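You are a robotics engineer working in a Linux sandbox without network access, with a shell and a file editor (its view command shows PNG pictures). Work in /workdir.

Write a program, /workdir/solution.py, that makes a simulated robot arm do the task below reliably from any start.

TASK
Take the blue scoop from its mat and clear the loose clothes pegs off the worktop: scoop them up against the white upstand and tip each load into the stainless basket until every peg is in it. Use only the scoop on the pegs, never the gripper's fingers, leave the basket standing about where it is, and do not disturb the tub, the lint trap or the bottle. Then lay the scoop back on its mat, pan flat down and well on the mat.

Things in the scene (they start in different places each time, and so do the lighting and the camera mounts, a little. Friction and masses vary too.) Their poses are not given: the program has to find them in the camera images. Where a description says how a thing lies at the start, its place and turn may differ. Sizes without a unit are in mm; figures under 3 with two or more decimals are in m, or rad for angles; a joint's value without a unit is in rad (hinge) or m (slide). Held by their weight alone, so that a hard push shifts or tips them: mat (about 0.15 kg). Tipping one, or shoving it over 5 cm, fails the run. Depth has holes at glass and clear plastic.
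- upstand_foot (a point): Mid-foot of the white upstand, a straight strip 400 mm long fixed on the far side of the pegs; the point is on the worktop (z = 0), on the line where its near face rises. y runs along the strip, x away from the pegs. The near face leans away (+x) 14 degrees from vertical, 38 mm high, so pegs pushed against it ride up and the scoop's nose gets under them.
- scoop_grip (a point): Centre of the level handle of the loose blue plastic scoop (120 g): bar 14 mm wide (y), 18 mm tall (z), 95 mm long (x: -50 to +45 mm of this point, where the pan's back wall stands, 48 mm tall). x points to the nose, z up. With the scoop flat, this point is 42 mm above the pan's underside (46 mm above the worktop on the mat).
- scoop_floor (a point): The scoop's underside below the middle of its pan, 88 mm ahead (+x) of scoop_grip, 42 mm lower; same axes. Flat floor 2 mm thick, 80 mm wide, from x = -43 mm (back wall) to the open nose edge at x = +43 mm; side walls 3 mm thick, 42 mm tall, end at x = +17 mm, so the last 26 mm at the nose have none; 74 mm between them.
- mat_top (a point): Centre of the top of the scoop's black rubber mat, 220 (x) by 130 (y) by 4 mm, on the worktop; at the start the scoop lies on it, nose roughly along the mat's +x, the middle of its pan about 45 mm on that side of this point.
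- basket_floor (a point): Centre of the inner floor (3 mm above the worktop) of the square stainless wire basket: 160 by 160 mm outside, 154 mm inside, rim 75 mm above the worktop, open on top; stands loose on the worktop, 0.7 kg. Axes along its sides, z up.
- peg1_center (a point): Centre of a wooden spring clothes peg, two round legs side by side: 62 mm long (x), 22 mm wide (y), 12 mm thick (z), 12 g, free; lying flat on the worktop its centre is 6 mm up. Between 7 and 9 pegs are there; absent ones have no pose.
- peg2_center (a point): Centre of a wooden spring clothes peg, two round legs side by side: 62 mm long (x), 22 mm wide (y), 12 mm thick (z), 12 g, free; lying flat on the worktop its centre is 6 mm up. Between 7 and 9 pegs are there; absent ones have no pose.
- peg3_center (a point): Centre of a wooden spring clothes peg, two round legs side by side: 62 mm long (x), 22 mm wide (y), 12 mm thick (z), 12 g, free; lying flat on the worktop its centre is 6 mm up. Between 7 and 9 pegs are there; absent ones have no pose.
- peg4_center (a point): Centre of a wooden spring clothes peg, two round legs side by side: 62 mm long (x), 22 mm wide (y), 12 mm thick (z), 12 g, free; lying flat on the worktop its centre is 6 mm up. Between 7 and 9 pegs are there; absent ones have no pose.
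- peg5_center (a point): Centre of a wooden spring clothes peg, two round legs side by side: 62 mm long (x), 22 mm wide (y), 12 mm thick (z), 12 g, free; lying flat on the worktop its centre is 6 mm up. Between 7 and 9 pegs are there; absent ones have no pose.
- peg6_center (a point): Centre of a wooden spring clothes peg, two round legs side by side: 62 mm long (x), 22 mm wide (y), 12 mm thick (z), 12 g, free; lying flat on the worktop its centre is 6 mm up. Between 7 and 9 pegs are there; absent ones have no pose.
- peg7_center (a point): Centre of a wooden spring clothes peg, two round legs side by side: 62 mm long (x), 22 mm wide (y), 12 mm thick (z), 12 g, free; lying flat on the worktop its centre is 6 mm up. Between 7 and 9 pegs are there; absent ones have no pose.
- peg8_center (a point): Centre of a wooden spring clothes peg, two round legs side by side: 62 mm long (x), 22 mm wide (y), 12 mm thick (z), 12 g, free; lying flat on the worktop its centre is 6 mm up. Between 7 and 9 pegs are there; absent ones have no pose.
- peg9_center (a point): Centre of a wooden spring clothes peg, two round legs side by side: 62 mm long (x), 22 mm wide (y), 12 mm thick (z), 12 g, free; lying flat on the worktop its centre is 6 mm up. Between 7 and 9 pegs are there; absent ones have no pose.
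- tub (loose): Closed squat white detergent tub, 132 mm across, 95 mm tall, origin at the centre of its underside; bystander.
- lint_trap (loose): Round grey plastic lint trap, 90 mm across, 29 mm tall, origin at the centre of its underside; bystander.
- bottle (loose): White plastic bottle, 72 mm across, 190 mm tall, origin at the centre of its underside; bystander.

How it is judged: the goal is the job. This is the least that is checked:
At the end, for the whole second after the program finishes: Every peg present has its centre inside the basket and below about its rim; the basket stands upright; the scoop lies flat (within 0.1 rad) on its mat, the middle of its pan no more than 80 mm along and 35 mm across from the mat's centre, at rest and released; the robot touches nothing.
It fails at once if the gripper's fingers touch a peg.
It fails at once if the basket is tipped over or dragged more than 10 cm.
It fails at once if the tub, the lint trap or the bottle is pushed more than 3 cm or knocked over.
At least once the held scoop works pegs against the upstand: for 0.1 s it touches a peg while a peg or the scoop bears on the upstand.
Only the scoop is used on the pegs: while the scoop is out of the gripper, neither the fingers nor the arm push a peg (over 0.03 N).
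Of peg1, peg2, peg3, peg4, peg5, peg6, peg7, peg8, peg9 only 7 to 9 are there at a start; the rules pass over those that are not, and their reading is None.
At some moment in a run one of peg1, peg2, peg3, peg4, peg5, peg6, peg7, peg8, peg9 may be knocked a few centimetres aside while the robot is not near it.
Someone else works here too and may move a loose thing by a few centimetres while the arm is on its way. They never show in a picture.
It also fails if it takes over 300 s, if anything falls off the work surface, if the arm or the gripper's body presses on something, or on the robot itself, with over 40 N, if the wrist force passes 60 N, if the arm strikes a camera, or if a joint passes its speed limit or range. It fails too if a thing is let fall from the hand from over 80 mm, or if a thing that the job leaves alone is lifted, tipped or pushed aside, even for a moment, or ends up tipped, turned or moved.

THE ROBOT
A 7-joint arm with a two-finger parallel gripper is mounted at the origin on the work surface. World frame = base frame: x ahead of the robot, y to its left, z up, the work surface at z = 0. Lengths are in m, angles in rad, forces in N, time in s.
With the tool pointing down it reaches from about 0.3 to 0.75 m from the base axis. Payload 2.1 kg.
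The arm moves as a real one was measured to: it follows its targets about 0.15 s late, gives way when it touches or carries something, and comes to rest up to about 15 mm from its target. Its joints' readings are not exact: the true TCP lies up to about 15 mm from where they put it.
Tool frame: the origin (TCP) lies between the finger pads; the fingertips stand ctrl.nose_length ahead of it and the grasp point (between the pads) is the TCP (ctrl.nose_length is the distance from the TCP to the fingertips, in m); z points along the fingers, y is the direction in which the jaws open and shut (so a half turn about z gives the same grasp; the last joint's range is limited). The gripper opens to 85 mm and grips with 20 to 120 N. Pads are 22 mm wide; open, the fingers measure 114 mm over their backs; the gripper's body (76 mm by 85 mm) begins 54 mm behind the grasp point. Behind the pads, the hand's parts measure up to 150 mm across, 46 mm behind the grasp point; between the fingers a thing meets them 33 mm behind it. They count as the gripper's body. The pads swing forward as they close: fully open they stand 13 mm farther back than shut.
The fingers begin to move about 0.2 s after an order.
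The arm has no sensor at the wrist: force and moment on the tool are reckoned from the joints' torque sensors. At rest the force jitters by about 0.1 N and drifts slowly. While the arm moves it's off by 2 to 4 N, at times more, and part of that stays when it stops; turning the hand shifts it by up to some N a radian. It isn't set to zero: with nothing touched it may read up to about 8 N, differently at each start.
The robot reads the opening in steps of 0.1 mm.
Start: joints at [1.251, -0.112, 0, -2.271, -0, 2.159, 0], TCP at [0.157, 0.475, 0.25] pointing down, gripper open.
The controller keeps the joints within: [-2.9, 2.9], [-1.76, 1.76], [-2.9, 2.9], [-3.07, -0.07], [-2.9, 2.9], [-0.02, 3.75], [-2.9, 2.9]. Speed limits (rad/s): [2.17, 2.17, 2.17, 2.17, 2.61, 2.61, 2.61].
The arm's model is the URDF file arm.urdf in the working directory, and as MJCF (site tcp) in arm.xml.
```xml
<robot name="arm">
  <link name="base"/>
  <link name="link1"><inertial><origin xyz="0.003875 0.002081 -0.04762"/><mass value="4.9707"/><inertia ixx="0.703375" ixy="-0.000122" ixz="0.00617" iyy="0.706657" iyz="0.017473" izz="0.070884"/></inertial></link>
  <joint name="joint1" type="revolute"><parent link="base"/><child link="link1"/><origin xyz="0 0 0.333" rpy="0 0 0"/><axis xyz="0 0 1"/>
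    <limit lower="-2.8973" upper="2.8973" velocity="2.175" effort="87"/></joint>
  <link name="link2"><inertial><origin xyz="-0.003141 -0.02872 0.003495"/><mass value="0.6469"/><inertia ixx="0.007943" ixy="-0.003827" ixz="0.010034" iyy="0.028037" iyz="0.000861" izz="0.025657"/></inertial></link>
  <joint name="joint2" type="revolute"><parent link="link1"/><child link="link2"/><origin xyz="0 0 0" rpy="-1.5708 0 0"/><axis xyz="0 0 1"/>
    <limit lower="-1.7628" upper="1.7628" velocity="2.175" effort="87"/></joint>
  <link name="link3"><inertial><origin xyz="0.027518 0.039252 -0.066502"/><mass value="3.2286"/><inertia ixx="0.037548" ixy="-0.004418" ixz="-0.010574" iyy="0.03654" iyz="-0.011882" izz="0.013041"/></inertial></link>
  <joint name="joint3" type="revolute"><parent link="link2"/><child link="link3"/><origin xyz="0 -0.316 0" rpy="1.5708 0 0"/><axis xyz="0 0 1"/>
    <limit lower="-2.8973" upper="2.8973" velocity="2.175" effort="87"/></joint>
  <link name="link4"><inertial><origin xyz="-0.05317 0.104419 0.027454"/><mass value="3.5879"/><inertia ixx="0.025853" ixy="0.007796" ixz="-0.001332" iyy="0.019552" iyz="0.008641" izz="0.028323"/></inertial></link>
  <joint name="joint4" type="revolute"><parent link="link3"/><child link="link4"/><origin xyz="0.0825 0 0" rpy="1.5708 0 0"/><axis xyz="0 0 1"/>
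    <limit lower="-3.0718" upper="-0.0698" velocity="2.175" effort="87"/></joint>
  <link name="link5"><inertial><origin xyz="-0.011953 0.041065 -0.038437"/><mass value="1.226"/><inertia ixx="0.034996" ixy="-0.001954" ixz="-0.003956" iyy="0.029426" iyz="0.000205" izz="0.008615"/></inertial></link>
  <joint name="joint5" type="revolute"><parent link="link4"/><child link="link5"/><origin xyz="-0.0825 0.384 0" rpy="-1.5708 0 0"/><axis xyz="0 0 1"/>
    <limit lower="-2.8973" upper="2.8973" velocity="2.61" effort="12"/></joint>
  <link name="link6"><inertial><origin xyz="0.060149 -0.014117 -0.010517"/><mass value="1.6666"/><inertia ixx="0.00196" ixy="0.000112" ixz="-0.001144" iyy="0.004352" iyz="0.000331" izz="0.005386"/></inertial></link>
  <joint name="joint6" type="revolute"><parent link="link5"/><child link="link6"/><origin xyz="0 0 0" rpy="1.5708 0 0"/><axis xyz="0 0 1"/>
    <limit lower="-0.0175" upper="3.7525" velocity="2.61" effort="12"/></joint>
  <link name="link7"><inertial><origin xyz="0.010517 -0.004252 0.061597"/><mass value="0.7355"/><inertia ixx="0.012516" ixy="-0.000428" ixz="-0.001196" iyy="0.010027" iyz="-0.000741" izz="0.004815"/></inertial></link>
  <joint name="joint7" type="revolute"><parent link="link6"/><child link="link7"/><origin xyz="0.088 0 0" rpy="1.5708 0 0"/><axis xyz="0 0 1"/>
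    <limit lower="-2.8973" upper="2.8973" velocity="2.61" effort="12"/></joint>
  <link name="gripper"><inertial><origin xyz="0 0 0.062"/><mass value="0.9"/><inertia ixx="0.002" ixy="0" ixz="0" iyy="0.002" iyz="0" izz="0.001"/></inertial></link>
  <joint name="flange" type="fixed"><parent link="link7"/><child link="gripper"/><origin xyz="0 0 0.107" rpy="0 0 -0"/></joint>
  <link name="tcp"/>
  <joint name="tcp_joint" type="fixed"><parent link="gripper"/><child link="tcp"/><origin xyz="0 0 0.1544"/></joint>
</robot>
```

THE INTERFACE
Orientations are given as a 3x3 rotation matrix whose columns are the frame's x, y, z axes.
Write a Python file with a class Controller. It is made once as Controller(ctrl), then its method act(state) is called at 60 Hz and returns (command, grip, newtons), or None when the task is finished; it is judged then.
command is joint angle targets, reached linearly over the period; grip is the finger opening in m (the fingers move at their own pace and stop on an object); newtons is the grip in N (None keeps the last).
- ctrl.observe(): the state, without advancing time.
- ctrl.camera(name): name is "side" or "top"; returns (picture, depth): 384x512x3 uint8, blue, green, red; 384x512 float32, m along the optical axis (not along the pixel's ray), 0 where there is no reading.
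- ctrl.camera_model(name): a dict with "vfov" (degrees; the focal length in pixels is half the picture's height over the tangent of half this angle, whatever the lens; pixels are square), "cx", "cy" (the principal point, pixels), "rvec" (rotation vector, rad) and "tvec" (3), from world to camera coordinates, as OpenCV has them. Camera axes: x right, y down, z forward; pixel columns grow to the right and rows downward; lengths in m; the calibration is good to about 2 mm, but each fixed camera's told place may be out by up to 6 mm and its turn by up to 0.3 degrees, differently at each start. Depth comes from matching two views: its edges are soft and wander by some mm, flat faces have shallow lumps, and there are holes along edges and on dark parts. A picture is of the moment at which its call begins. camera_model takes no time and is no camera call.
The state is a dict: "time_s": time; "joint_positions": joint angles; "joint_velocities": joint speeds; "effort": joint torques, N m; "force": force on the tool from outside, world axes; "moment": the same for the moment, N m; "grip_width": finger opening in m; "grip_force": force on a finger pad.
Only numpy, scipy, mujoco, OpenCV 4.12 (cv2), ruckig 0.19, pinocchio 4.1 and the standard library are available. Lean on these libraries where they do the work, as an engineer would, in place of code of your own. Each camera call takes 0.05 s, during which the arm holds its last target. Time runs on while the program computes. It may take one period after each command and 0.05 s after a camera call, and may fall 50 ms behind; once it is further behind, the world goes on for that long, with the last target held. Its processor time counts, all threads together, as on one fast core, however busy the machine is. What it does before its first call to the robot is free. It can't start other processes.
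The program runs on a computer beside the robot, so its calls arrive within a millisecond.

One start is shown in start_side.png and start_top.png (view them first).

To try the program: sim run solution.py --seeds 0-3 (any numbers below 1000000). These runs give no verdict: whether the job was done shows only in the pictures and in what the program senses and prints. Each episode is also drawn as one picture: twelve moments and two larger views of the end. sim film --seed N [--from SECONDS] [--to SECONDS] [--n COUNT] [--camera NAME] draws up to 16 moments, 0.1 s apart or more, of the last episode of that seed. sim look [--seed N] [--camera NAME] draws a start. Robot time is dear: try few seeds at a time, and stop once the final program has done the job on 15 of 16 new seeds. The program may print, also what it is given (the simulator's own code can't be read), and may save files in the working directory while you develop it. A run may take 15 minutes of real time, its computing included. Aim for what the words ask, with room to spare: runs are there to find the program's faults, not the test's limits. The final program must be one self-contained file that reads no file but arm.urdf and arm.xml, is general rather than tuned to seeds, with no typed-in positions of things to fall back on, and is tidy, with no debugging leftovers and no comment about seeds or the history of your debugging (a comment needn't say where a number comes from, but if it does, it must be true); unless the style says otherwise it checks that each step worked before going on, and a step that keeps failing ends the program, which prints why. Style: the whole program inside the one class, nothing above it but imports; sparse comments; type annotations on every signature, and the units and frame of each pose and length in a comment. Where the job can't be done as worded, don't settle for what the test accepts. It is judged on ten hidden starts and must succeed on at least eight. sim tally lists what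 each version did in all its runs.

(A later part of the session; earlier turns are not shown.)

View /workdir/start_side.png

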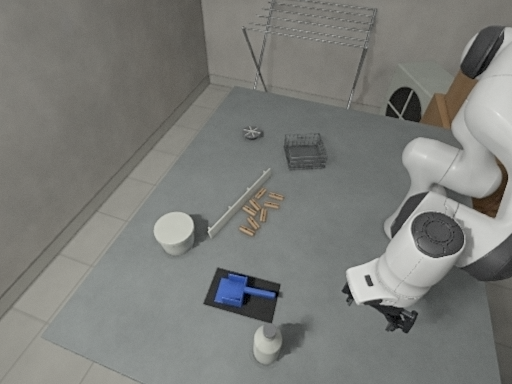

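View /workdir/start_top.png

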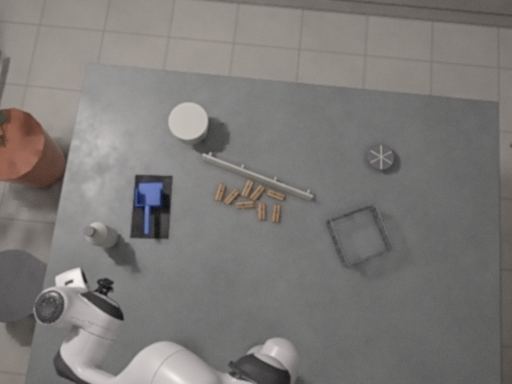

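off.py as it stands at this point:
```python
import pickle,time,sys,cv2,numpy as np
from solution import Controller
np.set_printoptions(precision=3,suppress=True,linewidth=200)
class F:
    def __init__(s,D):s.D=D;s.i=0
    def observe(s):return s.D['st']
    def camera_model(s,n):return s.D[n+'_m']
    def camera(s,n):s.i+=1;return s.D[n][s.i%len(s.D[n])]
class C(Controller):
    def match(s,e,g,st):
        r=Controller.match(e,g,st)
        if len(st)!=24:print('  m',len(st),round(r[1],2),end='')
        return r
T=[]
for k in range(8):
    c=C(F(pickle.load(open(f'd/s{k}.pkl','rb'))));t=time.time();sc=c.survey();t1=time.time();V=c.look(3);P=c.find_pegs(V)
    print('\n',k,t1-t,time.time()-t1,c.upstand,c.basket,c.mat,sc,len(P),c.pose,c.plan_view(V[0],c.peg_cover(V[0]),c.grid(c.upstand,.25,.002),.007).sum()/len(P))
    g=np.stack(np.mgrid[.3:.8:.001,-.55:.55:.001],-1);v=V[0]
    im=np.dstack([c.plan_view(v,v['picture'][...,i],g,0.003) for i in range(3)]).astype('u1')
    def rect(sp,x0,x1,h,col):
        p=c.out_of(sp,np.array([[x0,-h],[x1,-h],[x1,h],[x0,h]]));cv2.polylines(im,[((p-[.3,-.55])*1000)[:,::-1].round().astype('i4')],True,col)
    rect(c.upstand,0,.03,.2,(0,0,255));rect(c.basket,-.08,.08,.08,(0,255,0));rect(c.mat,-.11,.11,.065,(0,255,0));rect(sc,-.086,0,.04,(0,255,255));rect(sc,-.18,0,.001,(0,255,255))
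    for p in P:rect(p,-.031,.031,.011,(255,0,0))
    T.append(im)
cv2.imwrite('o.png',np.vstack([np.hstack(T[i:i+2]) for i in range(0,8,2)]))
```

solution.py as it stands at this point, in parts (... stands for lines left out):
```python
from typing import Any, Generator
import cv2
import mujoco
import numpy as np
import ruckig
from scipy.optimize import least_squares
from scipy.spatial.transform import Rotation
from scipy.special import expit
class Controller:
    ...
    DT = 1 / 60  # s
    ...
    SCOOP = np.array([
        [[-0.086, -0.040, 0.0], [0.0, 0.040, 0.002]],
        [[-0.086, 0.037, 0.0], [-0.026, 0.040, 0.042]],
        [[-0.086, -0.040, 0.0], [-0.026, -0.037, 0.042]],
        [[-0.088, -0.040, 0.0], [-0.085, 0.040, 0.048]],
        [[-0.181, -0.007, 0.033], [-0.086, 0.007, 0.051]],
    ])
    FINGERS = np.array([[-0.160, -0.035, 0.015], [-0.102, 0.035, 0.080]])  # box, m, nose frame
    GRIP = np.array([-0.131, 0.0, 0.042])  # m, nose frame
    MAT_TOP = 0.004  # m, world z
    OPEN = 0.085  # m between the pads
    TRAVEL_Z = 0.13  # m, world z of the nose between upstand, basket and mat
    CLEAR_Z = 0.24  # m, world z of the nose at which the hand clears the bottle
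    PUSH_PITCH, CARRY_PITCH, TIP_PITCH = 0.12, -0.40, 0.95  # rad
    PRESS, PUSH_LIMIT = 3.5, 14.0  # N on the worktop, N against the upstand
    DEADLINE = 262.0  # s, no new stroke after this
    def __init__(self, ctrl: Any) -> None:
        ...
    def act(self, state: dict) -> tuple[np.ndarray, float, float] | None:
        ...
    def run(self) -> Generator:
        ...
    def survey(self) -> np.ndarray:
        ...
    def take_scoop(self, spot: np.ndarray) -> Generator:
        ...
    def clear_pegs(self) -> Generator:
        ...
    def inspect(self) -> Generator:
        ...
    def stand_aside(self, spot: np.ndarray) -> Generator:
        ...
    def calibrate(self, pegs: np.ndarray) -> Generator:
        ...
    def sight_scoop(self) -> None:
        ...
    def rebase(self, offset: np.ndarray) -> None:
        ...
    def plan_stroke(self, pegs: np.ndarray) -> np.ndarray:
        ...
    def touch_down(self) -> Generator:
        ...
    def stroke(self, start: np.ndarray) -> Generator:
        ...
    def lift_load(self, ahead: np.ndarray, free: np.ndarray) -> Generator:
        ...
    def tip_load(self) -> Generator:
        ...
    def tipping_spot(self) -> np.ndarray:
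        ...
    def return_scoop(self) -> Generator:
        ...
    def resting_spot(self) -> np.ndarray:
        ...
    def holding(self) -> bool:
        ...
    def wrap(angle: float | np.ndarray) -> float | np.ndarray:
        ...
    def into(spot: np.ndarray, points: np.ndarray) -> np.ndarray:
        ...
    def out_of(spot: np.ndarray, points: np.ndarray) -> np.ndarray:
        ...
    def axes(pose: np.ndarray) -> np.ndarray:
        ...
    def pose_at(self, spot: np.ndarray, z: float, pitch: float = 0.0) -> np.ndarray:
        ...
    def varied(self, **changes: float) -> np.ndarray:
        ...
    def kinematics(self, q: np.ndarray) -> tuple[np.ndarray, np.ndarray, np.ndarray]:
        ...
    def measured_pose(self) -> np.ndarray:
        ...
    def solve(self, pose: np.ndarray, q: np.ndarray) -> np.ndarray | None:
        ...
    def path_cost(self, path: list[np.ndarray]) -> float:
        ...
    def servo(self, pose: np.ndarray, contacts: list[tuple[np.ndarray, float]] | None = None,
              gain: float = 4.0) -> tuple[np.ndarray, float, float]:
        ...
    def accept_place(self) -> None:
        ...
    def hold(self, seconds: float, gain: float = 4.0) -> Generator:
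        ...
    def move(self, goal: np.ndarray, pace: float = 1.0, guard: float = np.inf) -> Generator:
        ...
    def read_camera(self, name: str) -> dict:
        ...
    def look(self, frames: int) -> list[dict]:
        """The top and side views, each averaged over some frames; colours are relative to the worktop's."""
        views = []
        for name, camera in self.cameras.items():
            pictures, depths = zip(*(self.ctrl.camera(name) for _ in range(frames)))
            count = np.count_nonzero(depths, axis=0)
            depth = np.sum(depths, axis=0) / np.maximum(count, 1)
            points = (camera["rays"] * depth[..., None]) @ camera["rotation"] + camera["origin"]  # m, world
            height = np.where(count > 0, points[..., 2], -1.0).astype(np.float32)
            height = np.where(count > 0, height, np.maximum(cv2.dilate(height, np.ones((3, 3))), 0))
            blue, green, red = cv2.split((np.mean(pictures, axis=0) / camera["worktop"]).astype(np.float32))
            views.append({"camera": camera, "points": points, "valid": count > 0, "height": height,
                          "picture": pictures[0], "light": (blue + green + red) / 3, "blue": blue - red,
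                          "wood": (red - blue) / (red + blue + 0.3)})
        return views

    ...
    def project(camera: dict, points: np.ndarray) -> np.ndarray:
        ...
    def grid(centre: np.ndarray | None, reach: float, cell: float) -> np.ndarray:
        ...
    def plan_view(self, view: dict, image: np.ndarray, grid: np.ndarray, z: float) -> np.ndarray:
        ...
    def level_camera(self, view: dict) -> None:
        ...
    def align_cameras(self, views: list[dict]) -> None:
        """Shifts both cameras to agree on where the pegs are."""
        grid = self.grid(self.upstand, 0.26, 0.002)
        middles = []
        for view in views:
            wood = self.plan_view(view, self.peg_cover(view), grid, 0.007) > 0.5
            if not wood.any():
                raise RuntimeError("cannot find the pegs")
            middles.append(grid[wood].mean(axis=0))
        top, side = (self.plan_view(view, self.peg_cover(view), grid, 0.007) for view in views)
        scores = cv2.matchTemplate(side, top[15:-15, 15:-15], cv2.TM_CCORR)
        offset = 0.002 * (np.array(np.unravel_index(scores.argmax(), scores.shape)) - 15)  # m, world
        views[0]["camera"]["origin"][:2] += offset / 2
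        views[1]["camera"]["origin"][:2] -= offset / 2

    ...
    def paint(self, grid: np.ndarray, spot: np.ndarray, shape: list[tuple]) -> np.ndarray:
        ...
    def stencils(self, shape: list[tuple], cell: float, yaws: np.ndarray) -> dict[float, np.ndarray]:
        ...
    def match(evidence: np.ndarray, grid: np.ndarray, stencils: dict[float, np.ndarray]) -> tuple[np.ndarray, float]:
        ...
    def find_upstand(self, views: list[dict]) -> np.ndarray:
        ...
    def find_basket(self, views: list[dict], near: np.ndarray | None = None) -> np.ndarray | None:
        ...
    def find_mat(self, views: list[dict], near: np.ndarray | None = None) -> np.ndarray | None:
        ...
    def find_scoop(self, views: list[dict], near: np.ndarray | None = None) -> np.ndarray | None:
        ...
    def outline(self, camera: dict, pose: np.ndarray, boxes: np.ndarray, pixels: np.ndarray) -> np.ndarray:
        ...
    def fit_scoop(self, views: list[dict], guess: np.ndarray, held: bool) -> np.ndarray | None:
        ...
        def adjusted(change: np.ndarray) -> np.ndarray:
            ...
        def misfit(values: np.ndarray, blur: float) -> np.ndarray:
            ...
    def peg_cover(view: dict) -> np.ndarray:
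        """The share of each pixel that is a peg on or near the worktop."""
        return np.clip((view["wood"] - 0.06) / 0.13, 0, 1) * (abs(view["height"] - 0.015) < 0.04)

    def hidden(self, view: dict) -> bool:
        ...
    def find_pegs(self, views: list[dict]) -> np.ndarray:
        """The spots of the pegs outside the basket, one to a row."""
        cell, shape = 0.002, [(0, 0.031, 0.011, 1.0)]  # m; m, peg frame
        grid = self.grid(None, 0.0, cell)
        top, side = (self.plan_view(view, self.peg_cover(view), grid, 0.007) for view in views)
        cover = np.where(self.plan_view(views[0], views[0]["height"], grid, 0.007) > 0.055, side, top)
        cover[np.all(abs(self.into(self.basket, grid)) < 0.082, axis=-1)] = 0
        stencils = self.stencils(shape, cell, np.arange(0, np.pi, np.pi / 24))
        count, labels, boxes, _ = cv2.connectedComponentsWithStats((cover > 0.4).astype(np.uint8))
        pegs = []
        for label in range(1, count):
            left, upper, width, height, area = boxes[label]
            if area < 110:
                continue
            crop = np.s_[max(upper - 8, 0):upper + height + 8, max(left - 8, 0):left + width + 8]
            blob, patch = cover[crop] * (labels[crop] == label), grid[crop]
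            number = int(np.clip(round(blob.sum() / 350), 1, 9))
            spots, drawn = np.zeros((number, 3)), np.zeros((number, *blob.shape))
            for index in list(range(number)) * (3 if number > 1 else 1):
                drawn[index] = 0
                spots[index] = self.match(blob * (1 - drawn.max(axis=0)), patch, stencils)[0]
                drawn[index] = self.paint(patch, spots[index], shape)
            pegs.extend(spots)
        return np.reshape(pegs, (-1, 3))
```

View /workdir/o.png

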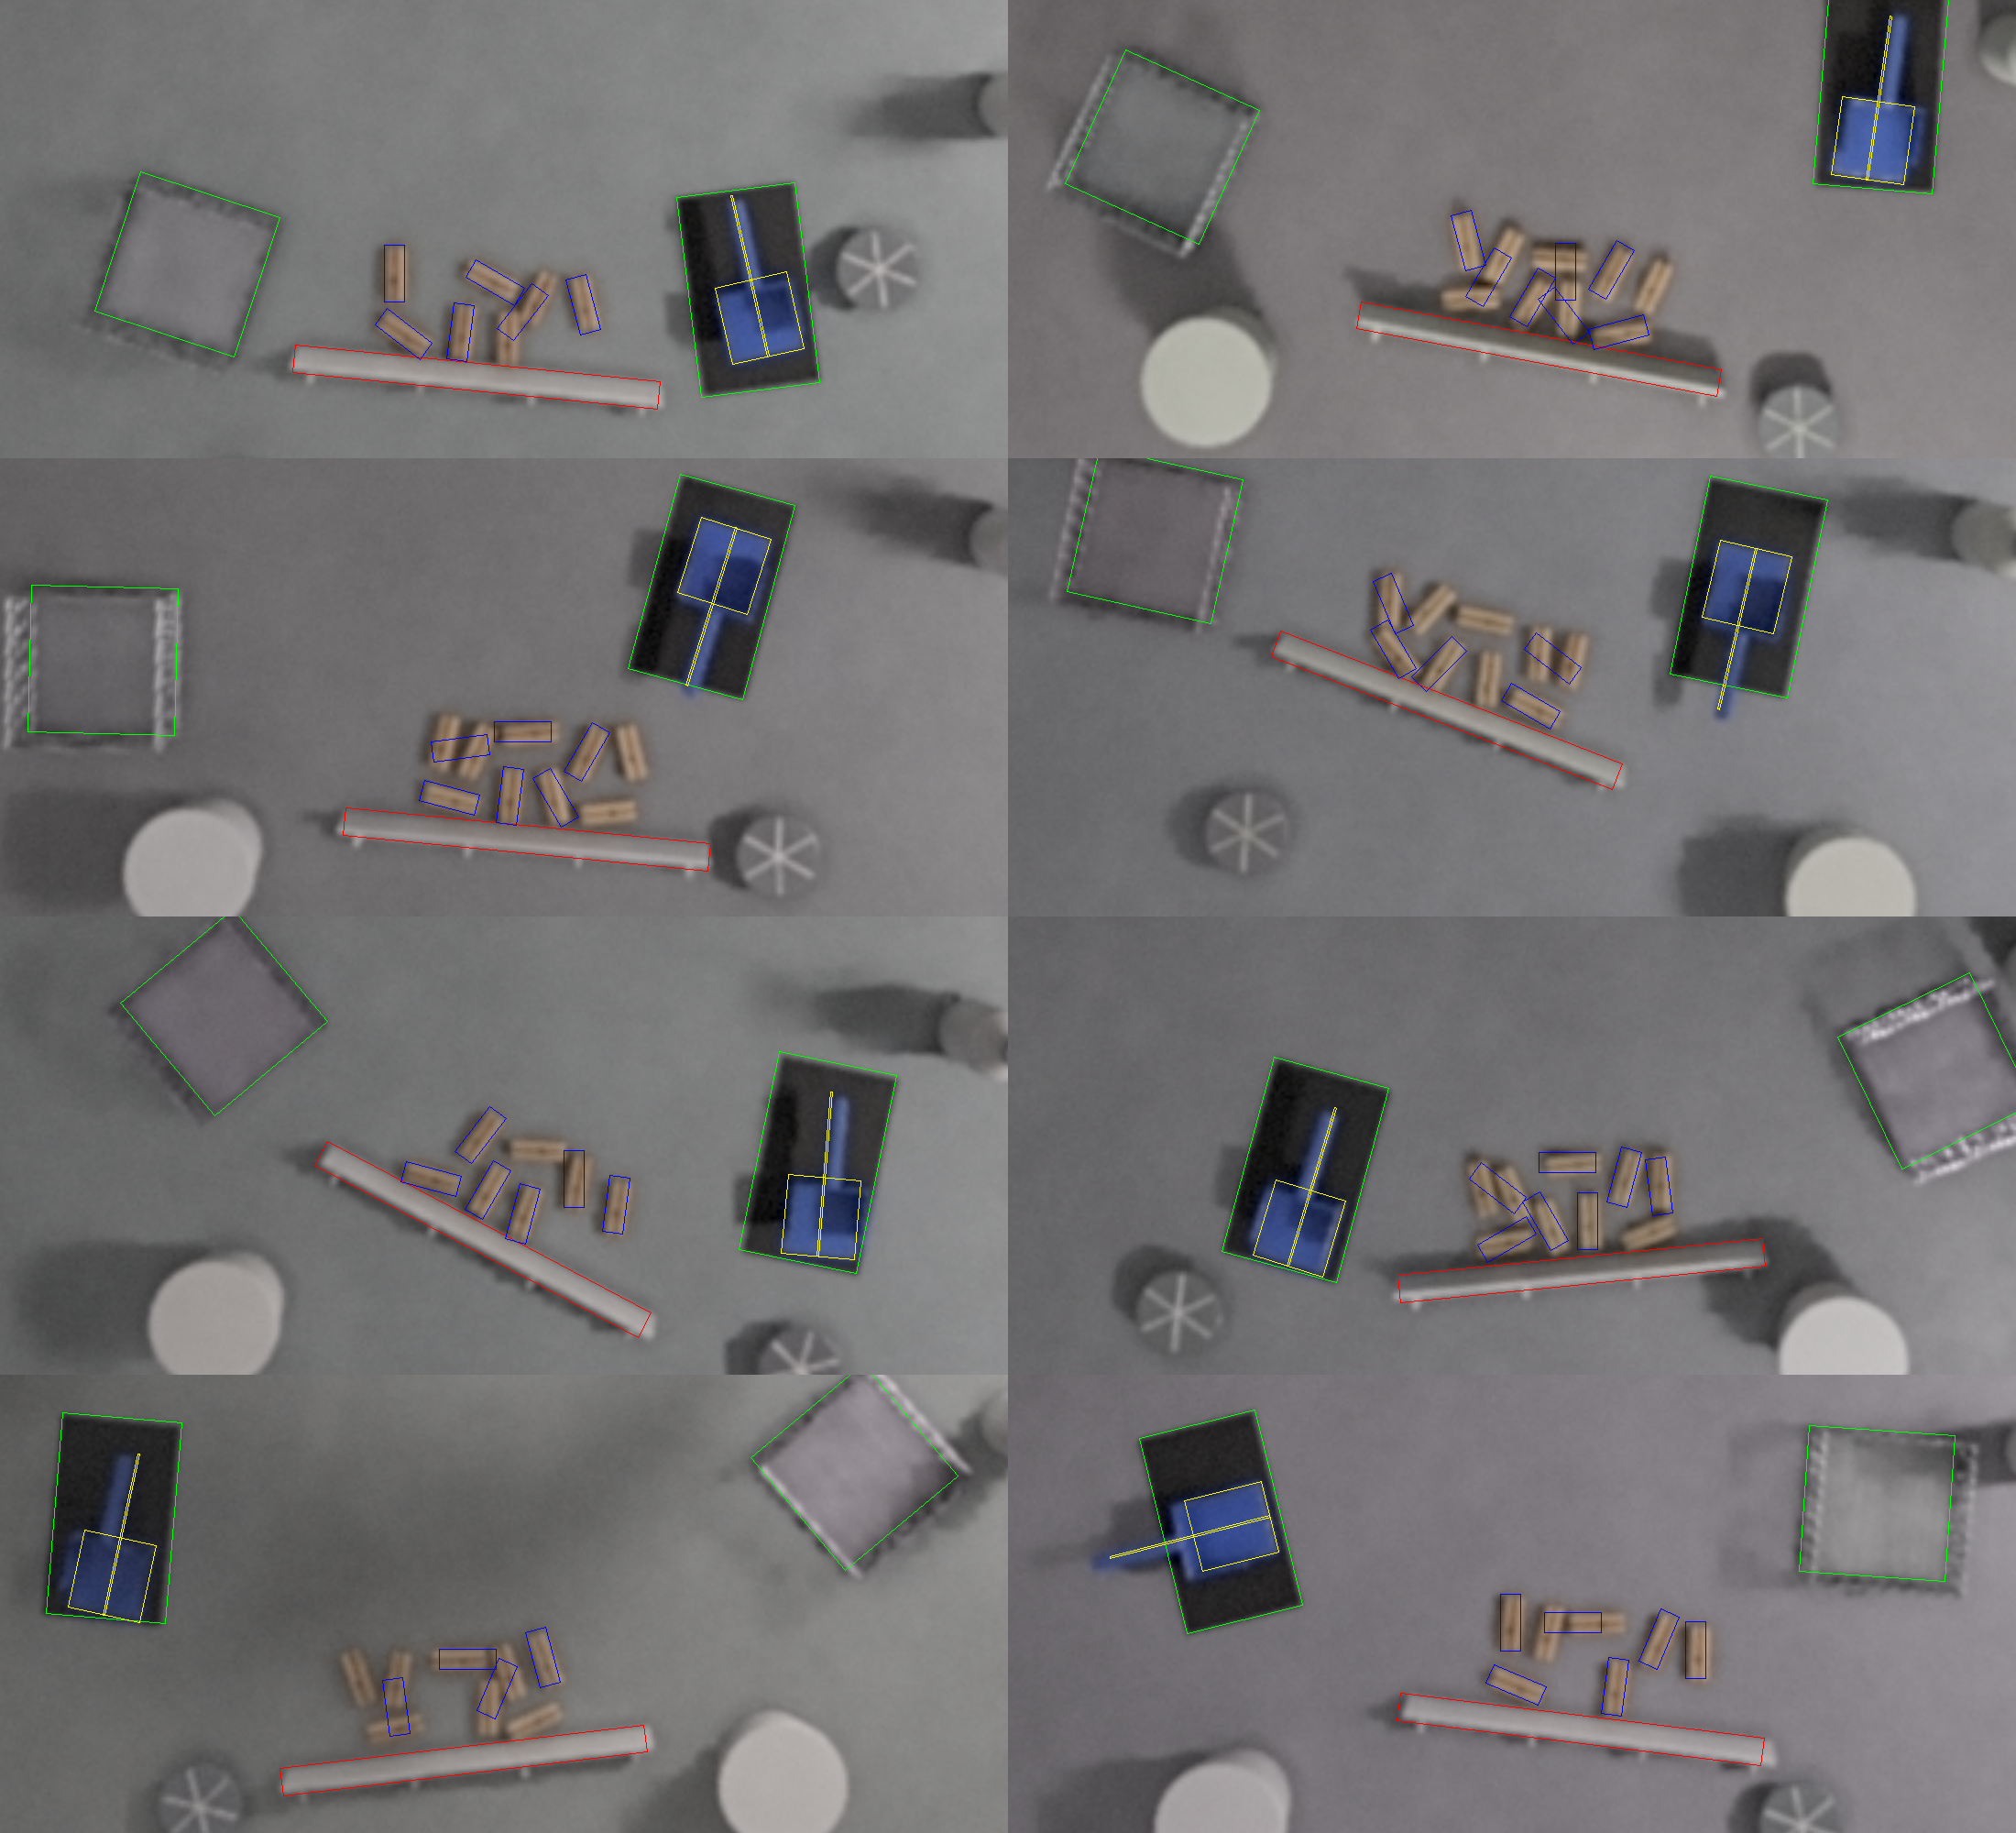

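```bash
cd /workdir; sed -n '1,9p' off.py > offb.py; sed -i '$d' offb.py; cat > off2.py <<'E'
from offb import *
T=[]
for k in (1,2,5,6):
    D=pickle.load(open(f'd/s{k}.pkl','rb'));c=Controller(F(D));c.survey();V=c.look(4)
    g=c.grid(c.upstand-[.05,0,0],.15,.0008)[50:-90];R=[]
    for v in V:
        for a in (v['wood']/.3,v['light']/1.7):
            R.append(np.clip(c.plan_view(v,a,g,.007)*255,0,255))
    T.append(np.hstack(R))
cv2.imwrite('o.png',cv2.applyColorMap(np.vstack(T).astype('u1'),cv2.COLORMAP_TURBO))
E
sed -i 's/\[50:-90\]/[50:300,:370]/' off2.py; python off2.py
```

View /workdir/o.png

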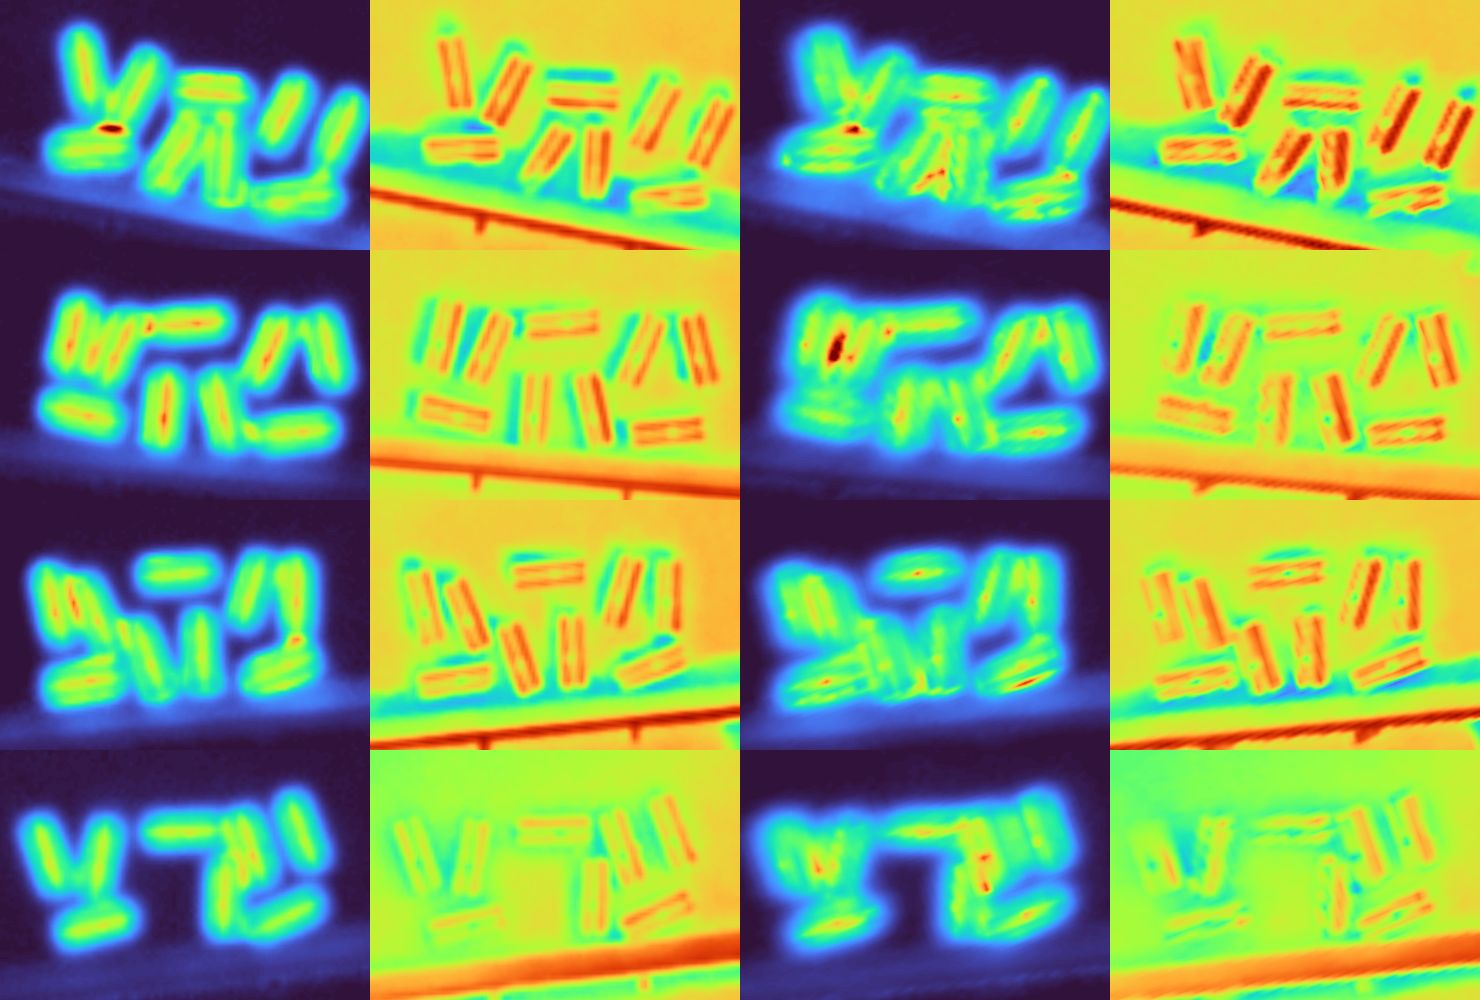

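```bash
cd /workdir; python - <<'E'
s=open('solution.py').read()
s=s.replace('''"wood": (red - blue) / (red + blue + 0.3)})''','''"wood": (red - blue) / (cv2.GaussianBlur(red + blue, (0, 0), 2.5) + 0.3)})''')
s=s.replace('''        return np.clip((view["wood"] - 0.06) / 0.13, 0, 1) * (abs(view["height"] - 0.015) < 0.04)''','''        # Colour is blurred in the pictures, so brightness has to tell neighbouring pegs apart.
        contrast = view["light"] / (cv2.GaussianBlur(view["light"], (0, 0), 4.0) + 1e-3)
        cover = np.clip((view["wood"] - 0.06) / 0.05, 0, 1) * np.clip((contrast - 0.9) / 0.14, 0, 1)
        return cover * (abs(view["height"] - 0.015) < 0.04)''')
a=s.index('        middles = []');b=s.index('        top, side = (self.plan_view(view, self.peg_cover')
s=s[:a]+s[b:]
a=s.index('            number = int(np.clip(round');b=s.index('            pegs.extend(spots)')
s=s[:a]+'''            spots, drawn = [], [np.zeros(blob.shape)]
            while len(spots) < 9:
                spot, score = self.match(blob * (1 - np.max(drawn, axis=0)), patch, stencils)
                if spots and score < 0.42:
                    break
                spots.append(spot)
                drawn.append(self.paint(patch, spot, shape))
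            for index in range(len(spots)):
                drawn[index + 1] = drawn[0]
                spots[index] = self.match(blob * (1 - np.max(drawn, axis=0)), patch, stencils)[0]
                drawn[index + 1] = self.paint(patch, spots[index], shape)
'''+s[b:]
s=s.replace('''        count, labels, boxes, _ = cv2.connectedComponentsWithStats((cover > 0.4).astype(np.uint8))''','''        count, labels, boxes, _ = cv2.connectedComponentsWithStats((cv2.blur(cover, (4, 4)) > 0.25).astype(np.uint8))''').replace('(4, 4)','(5, 5)')
open('solution.py','w').write(s)
E
sed -i 's/g=np.stack(np.mgrid\[.3:.8:.001,-.55:.55:.001\],-1)/g=np.stack(np.mgrid[.4:.75:.001,-.3:.3:.001],-1)/; s/\[.3,-.55\]/[.4,-.3]/' off.py; python off.py | grep -v ' m '
```

View /workdir/o.png

```text
 0 0.8306026458740234 0.243941068649292 [ 0.696 -0.029 -0.101] [ 0.588 -0.346  1.25 ] [0.616 0.266 0.12 ] [0.689 0.288 0.225] 7 [0.198 0.598 0.207 1.251 0.002 0.   ] 274.8786
 1 0.8318395614624023 0.3069949150085449 [ 0.666  0.032 -0.186] [ 0.46  -0.382  1.15 ] [0.396 0.402 3.06 ] [ 0.496  0.388 -0.141] 9 [0.198 0.598 0.207 1.251 0.002 0.   ] 314.7507
 2 0.7792410850524902 0.3094747066497803 [ 0.7    0.026 -0.098] [ 0.52  -0.438  1.55 ] [0.44  0.226 2.88 ] [0.376 0.253 2.833] 9 [0.198 0.598 0.207 1.251 0.002 0.   ] 322.1079
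 3 0.8294265270233154 0.3104836940765381 [ 0.561 -0.066 -0.372] [ 0.384 -0.39   1.35 ] [0.44  0.258 2.94 ] [0.398 0.266 2.913] 9 [0.198 0.598 0.207 1.251 0.002 0.   ] 298.309
 4 0.8358440399169922 0.24555420875549316 [ 0.642 -0.011 -0.487] [ 0.408 -0.31   0.7  ] [0.568 0.342 2.94 ] [ 0.671  0.342 -0.083] 7 [0.198 0.598 0.207 1.251 0.002 0.   ] 275.44168
 5 0.8312466144561768 0.305692195892334 [0.671 0.074 0.1  ] [0.468 0.462 0.45 ] [ 0.576 -0.226  2.88 ] [ 0.681 -0.246 -0.295] 9 [0.198 0.598 0.207 1.251 0.002 0.   ] 299.0357
 6 0.8313338756561279 0.27837181091308594 [ 0.705 -0.046  0.119] [0.4   0.382 0.7  ] [ 0.456 -0.426  3.06 ] [ 0.562 -0.437 -0.21 ] 8 [0.198 0.598 0.207 1.251 0.002 0.   ] 278.05795
 7 0.814180850982666 0.22496485710144043 [ 0.672  0.076 -0.124] [0.44  0.398 1.5  ] [ 0.46  -0.318  0.24 ] [ 0.455 -0.265  1.818] 7 [0.198 0.598 0.207 1.251 0.002 0.   ] 292.32608
```

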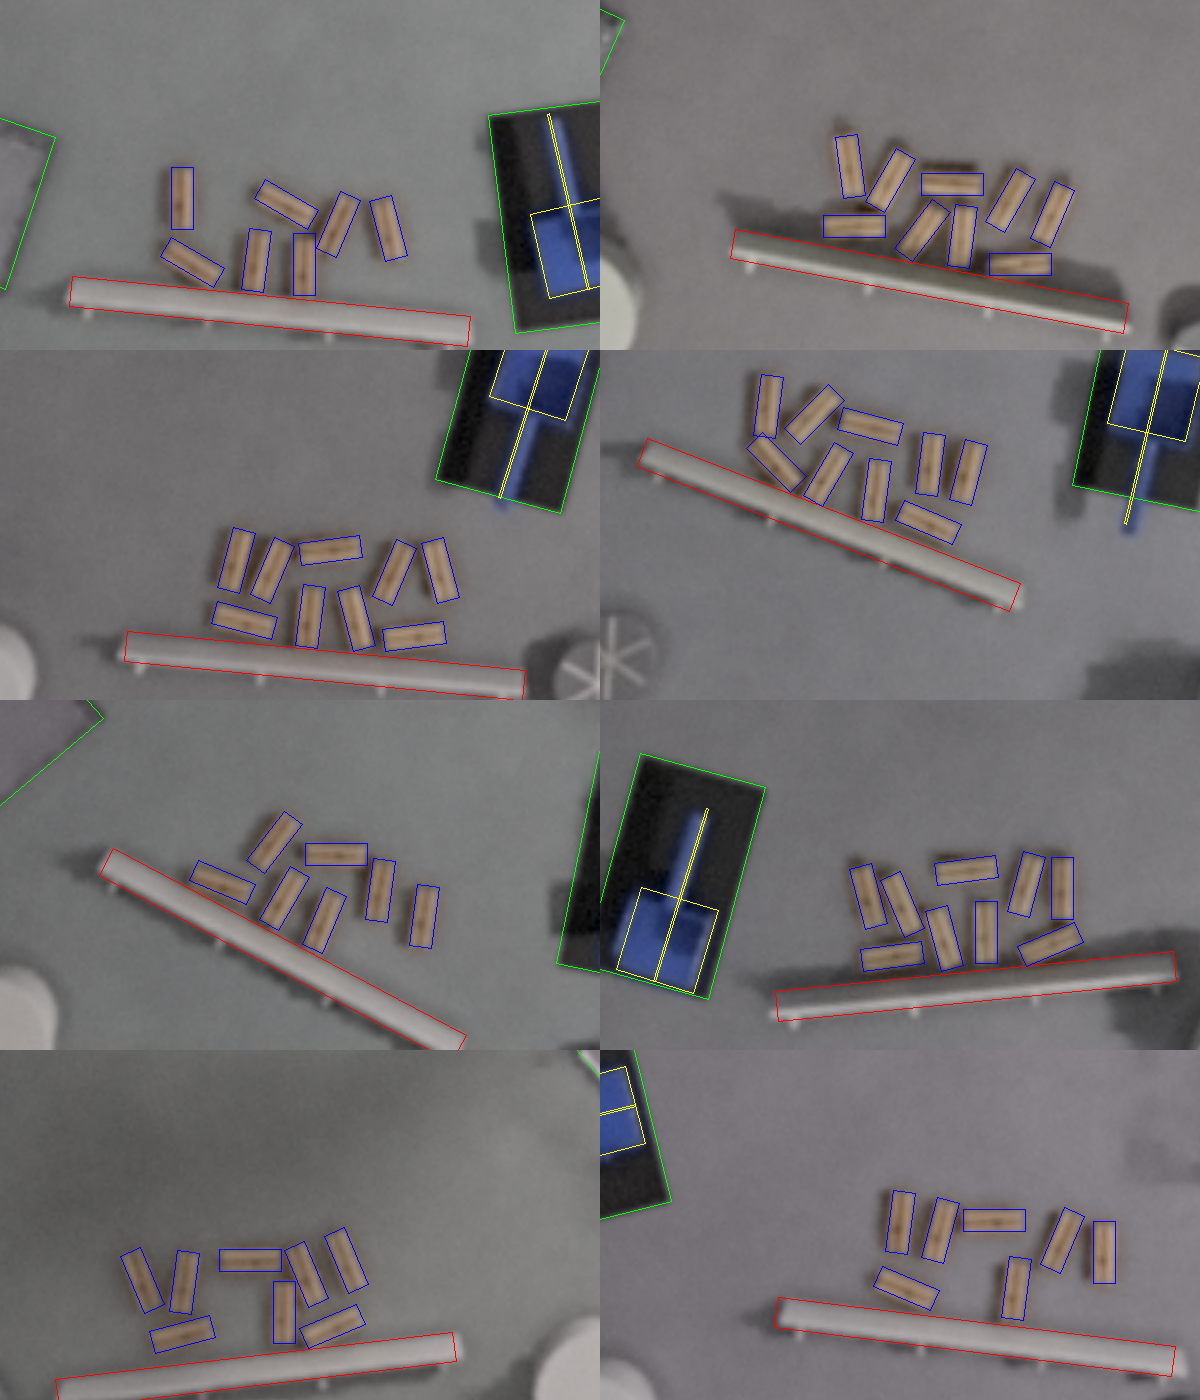

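```bash
cd /workdir; cat > hook.py <<'E'

import pickle,time as _t
np.set_printoptions(precision=3,suppress=True,linewidth=200)
Base=Controller
class Controller(Base):
    def __init__(s,c):
        s.L=[];s.S=[];s.PG=[];s.tag='';s.key=int(abs(c.camera_model('top')['tvec'][0])*1e7)%100000
        super().__init__(c);print('key',s.key)
    def p(s,*a): print('%.1f'%s.state['time_s'],*a)
    def act(s,st):
        r=super().act(st)
        g=s.steps;n=[]
        while g is not None: n.append(g.gi_code.co_name);g=g.gi_yieldfrom
        s.L.append((st['time_s'],'/'.join(dict.fromkeys(n[1:])),s.pose.copy(),s.measured_pose(),st['force'],st['moment'],st['grip_width'],st['joint_positions'],s.bias.copy(),st['joint_velocities']))
        if r is None:
            s.snap('end');V=s.look(2);sc=Base.find_scoop(s,V);m=Base.find_mat(s,V)
            s.p('END pegs',len(Base.find_pegs(s,V)),'pan on mat',None if sc is None or m is None else s.into(m,s.out_of(sc,np.array([-.043,0]))))
            pickle.dump(dict(L=s.L,S=s.S,PG=s.PG,up=s.upstand,bk=s.basket,cams={k:{a:b for a,b in v.items() if a!='rays'} for k,v in s.cameras.items()}),open(f'd/r{s.key}.pkl','wb'))
        return r
    def snap(s,tag): s.S.append((s.state['time_s'],tag,s.measured_pose(),s.ctrl.camera('top')[0],s.ctrl.camera('side')[0]))
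    def find_pegs(s,V):
        r=super().find_pegs(V);s.p('pegs',len(r),np.c_[s.into(s.upstand,r[:,:2])*1e3,np.degrees(r[:,2]-s.upstand[2])%180].round().astype(int).tolist())
        s.PG.append((s.state['time_s'],r,V[0]['picture'],V[1]['picture']));return r
    def find_basket(s,V,near=None):
        r=super().find_basket(V,near)
        if r is None or np.hypot(*(r-s.basket)[:2])>.007:s.p('basket',r)
        return r
    def find_mat(s,V,near=None): r=super().find_mat(V,near);s.p('mat',r);return r
    def find_scoop(s,V,near=None): r=super().find_scoop(V,near);s.p('scoop',r);return r
    def fit_scoop(s,V,g,held):
        r=super().fit_scoop(V,g,held)
        if held:s.p('sight',None if r is None else r-g,'shift',s.shift)
        return r
    def stroke(s,st,*a):
        s.p('stroke',s.into(s.upstand,st[:2]),round(st[2]-s.upstand[2],2));r=yield from super().stroke(st,*a);s.snap('lifted');return r
    def lift_load(s,*a):
        m=s.measured_pose();s.p('  stop at',s.into(s.upstand,m[:2]),m[2].round(4));r=yield from super().lift_load(*a);return r
    def stand_aside(s,*a):
        s.p('aside');yield from super().stand_aside(*a)
    def move(s,*a,**k):
        r=yield from super().move(*a,**k)
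        if not r:s.p('GUARD',s.L[-1][1],s.pose)
        return r
E
cat > go.sh <<'E'
cat solution.py hook.py > dev.py; sim run dev.py --seeds $1 > out.txt 2>&1
python - <<'P'
import re,os
t=open('out.txt').read()
for s,k in re.findall(r'seed (\d+):.*?key (\d+)',t,re.S):
    if os.path.exists(f'd/r{k}.pkl'):os.rename(f'd/r{k}.pkl',f'd/run{s}.pkl')
print(t)
P
E
cat > tr.py <<'E'
import pickle,sys,numpy as np
from solution import Controller as C
np.set_printoptions(precision=1,suppress=True,linewidth=220,floatmode='fixed')
D=pickle.load(open(f'd/run{sys.argv[1]}.pkl','rb'));a,b,n=float(sys.argv[2]),float(sys.argv[3]),int(sys.argv[4]);u=D['up'];u0=np.r_[0,0,u[2]]
for t,tag,p,m,f,mo,w,q,bi,v in [l for l in D['L'] if a<=l[0]<=b][::n]:
    e=m-p;e[3]=C.wrap(e[3]);e[:2]=C.into(u0,e[:2])
    print('%.2f'%t,tag[-22:],np.r_[C.into(u,m[:2]),m[2],m[4]]*1e3,'e',e*1e3,'F',np.r_[C.into(u0,f[:2]),f[2]],'w%.1f'%(w*1e3))
E
time bash go.sh 0
```

```text
seed 0: ran (152.02 s, 2.02 s of it while the program computed)
  peaks (forces smoothed over 0.04 s; joint_speed as a share of its limit): {'wrist_N': 31.89, 'joint_speed': 0.92}; upsets: ['peg2 knocked at 52.8 s']
  printed:
    key 83695
    0.0 basket [ 0.588 -0.346  1.25 ]
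    0.0 mat [0.616 0.266 0.12 ]
    0.0 scoop [0.689 0.288 0.225]
    5.7 scoop [0.688 0.289 0.224]
    11.8 pegs 7 [[-89, -98, 6], [-92, 8, 66], [-33, 30, 6], [-76, 58, 163], [-77, 110, 13], [-35, -18, 178], [-25, -82, 66]]
    17.1 sight [-0.001  0.     0.    -0.019  0.     0.   ] shift [0.    0.    0.004]
    18.1 stroke [-0.141 -0.082] 0.0
    25.1   stop at [ 0.003 -0.082] 0.0011
    39.0 aside
    41.9 pegs 5 [[-93, 6, 66], [-35, 30, 6], [-79, 60, 163], [-79, 110, 21], [-35, -18, 178]]
    41.9 stroke [-0.134  0.046] 0.0
    49.1   stop at [-0.053  0.046] -0.0017
    63.1 aside
    65.9 pegs 5 [[-76, -26, 81], [-33, -20, 178], [-79, 110, 21], [-31, 28, 6], [-26, 73, 126]]
    65.9 stroke [-0.111 -0.026] 0.0
    73.8   stop at [ 0.003 -0.026] -0.0001
    87.8 aside
    90.6 pegs 3 [[-79, 110, 13], [-31, 28, 6], [-26, 73, 126]]
    90.6 stroke [-0.083  0.028] 0.0
    98.1   stop at [0.003 0.028] 0.0007
    112.1 aside
    114.9 pegs 2 [[-79, 110, 13], [-20, 100, 96]]
    114.9 stroke [-0.131  0.1  ] 0.0
    123.5   stop at [0.003 0.1  ] 0.0012
    137.4 aside
    140.2 pegs 0 []
    No peg is left on the worktop.
    144.2 mat [0.616 0.27  0.12 ]
    149.9 END pegs 0 pan on mat [ 0.028 -0.001]
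seed 0 drawn, picture: /workdir/pics/film_10_0.png
1 run


real	2m49.123s
user	0m0.048s
sys	0m0.010s
```

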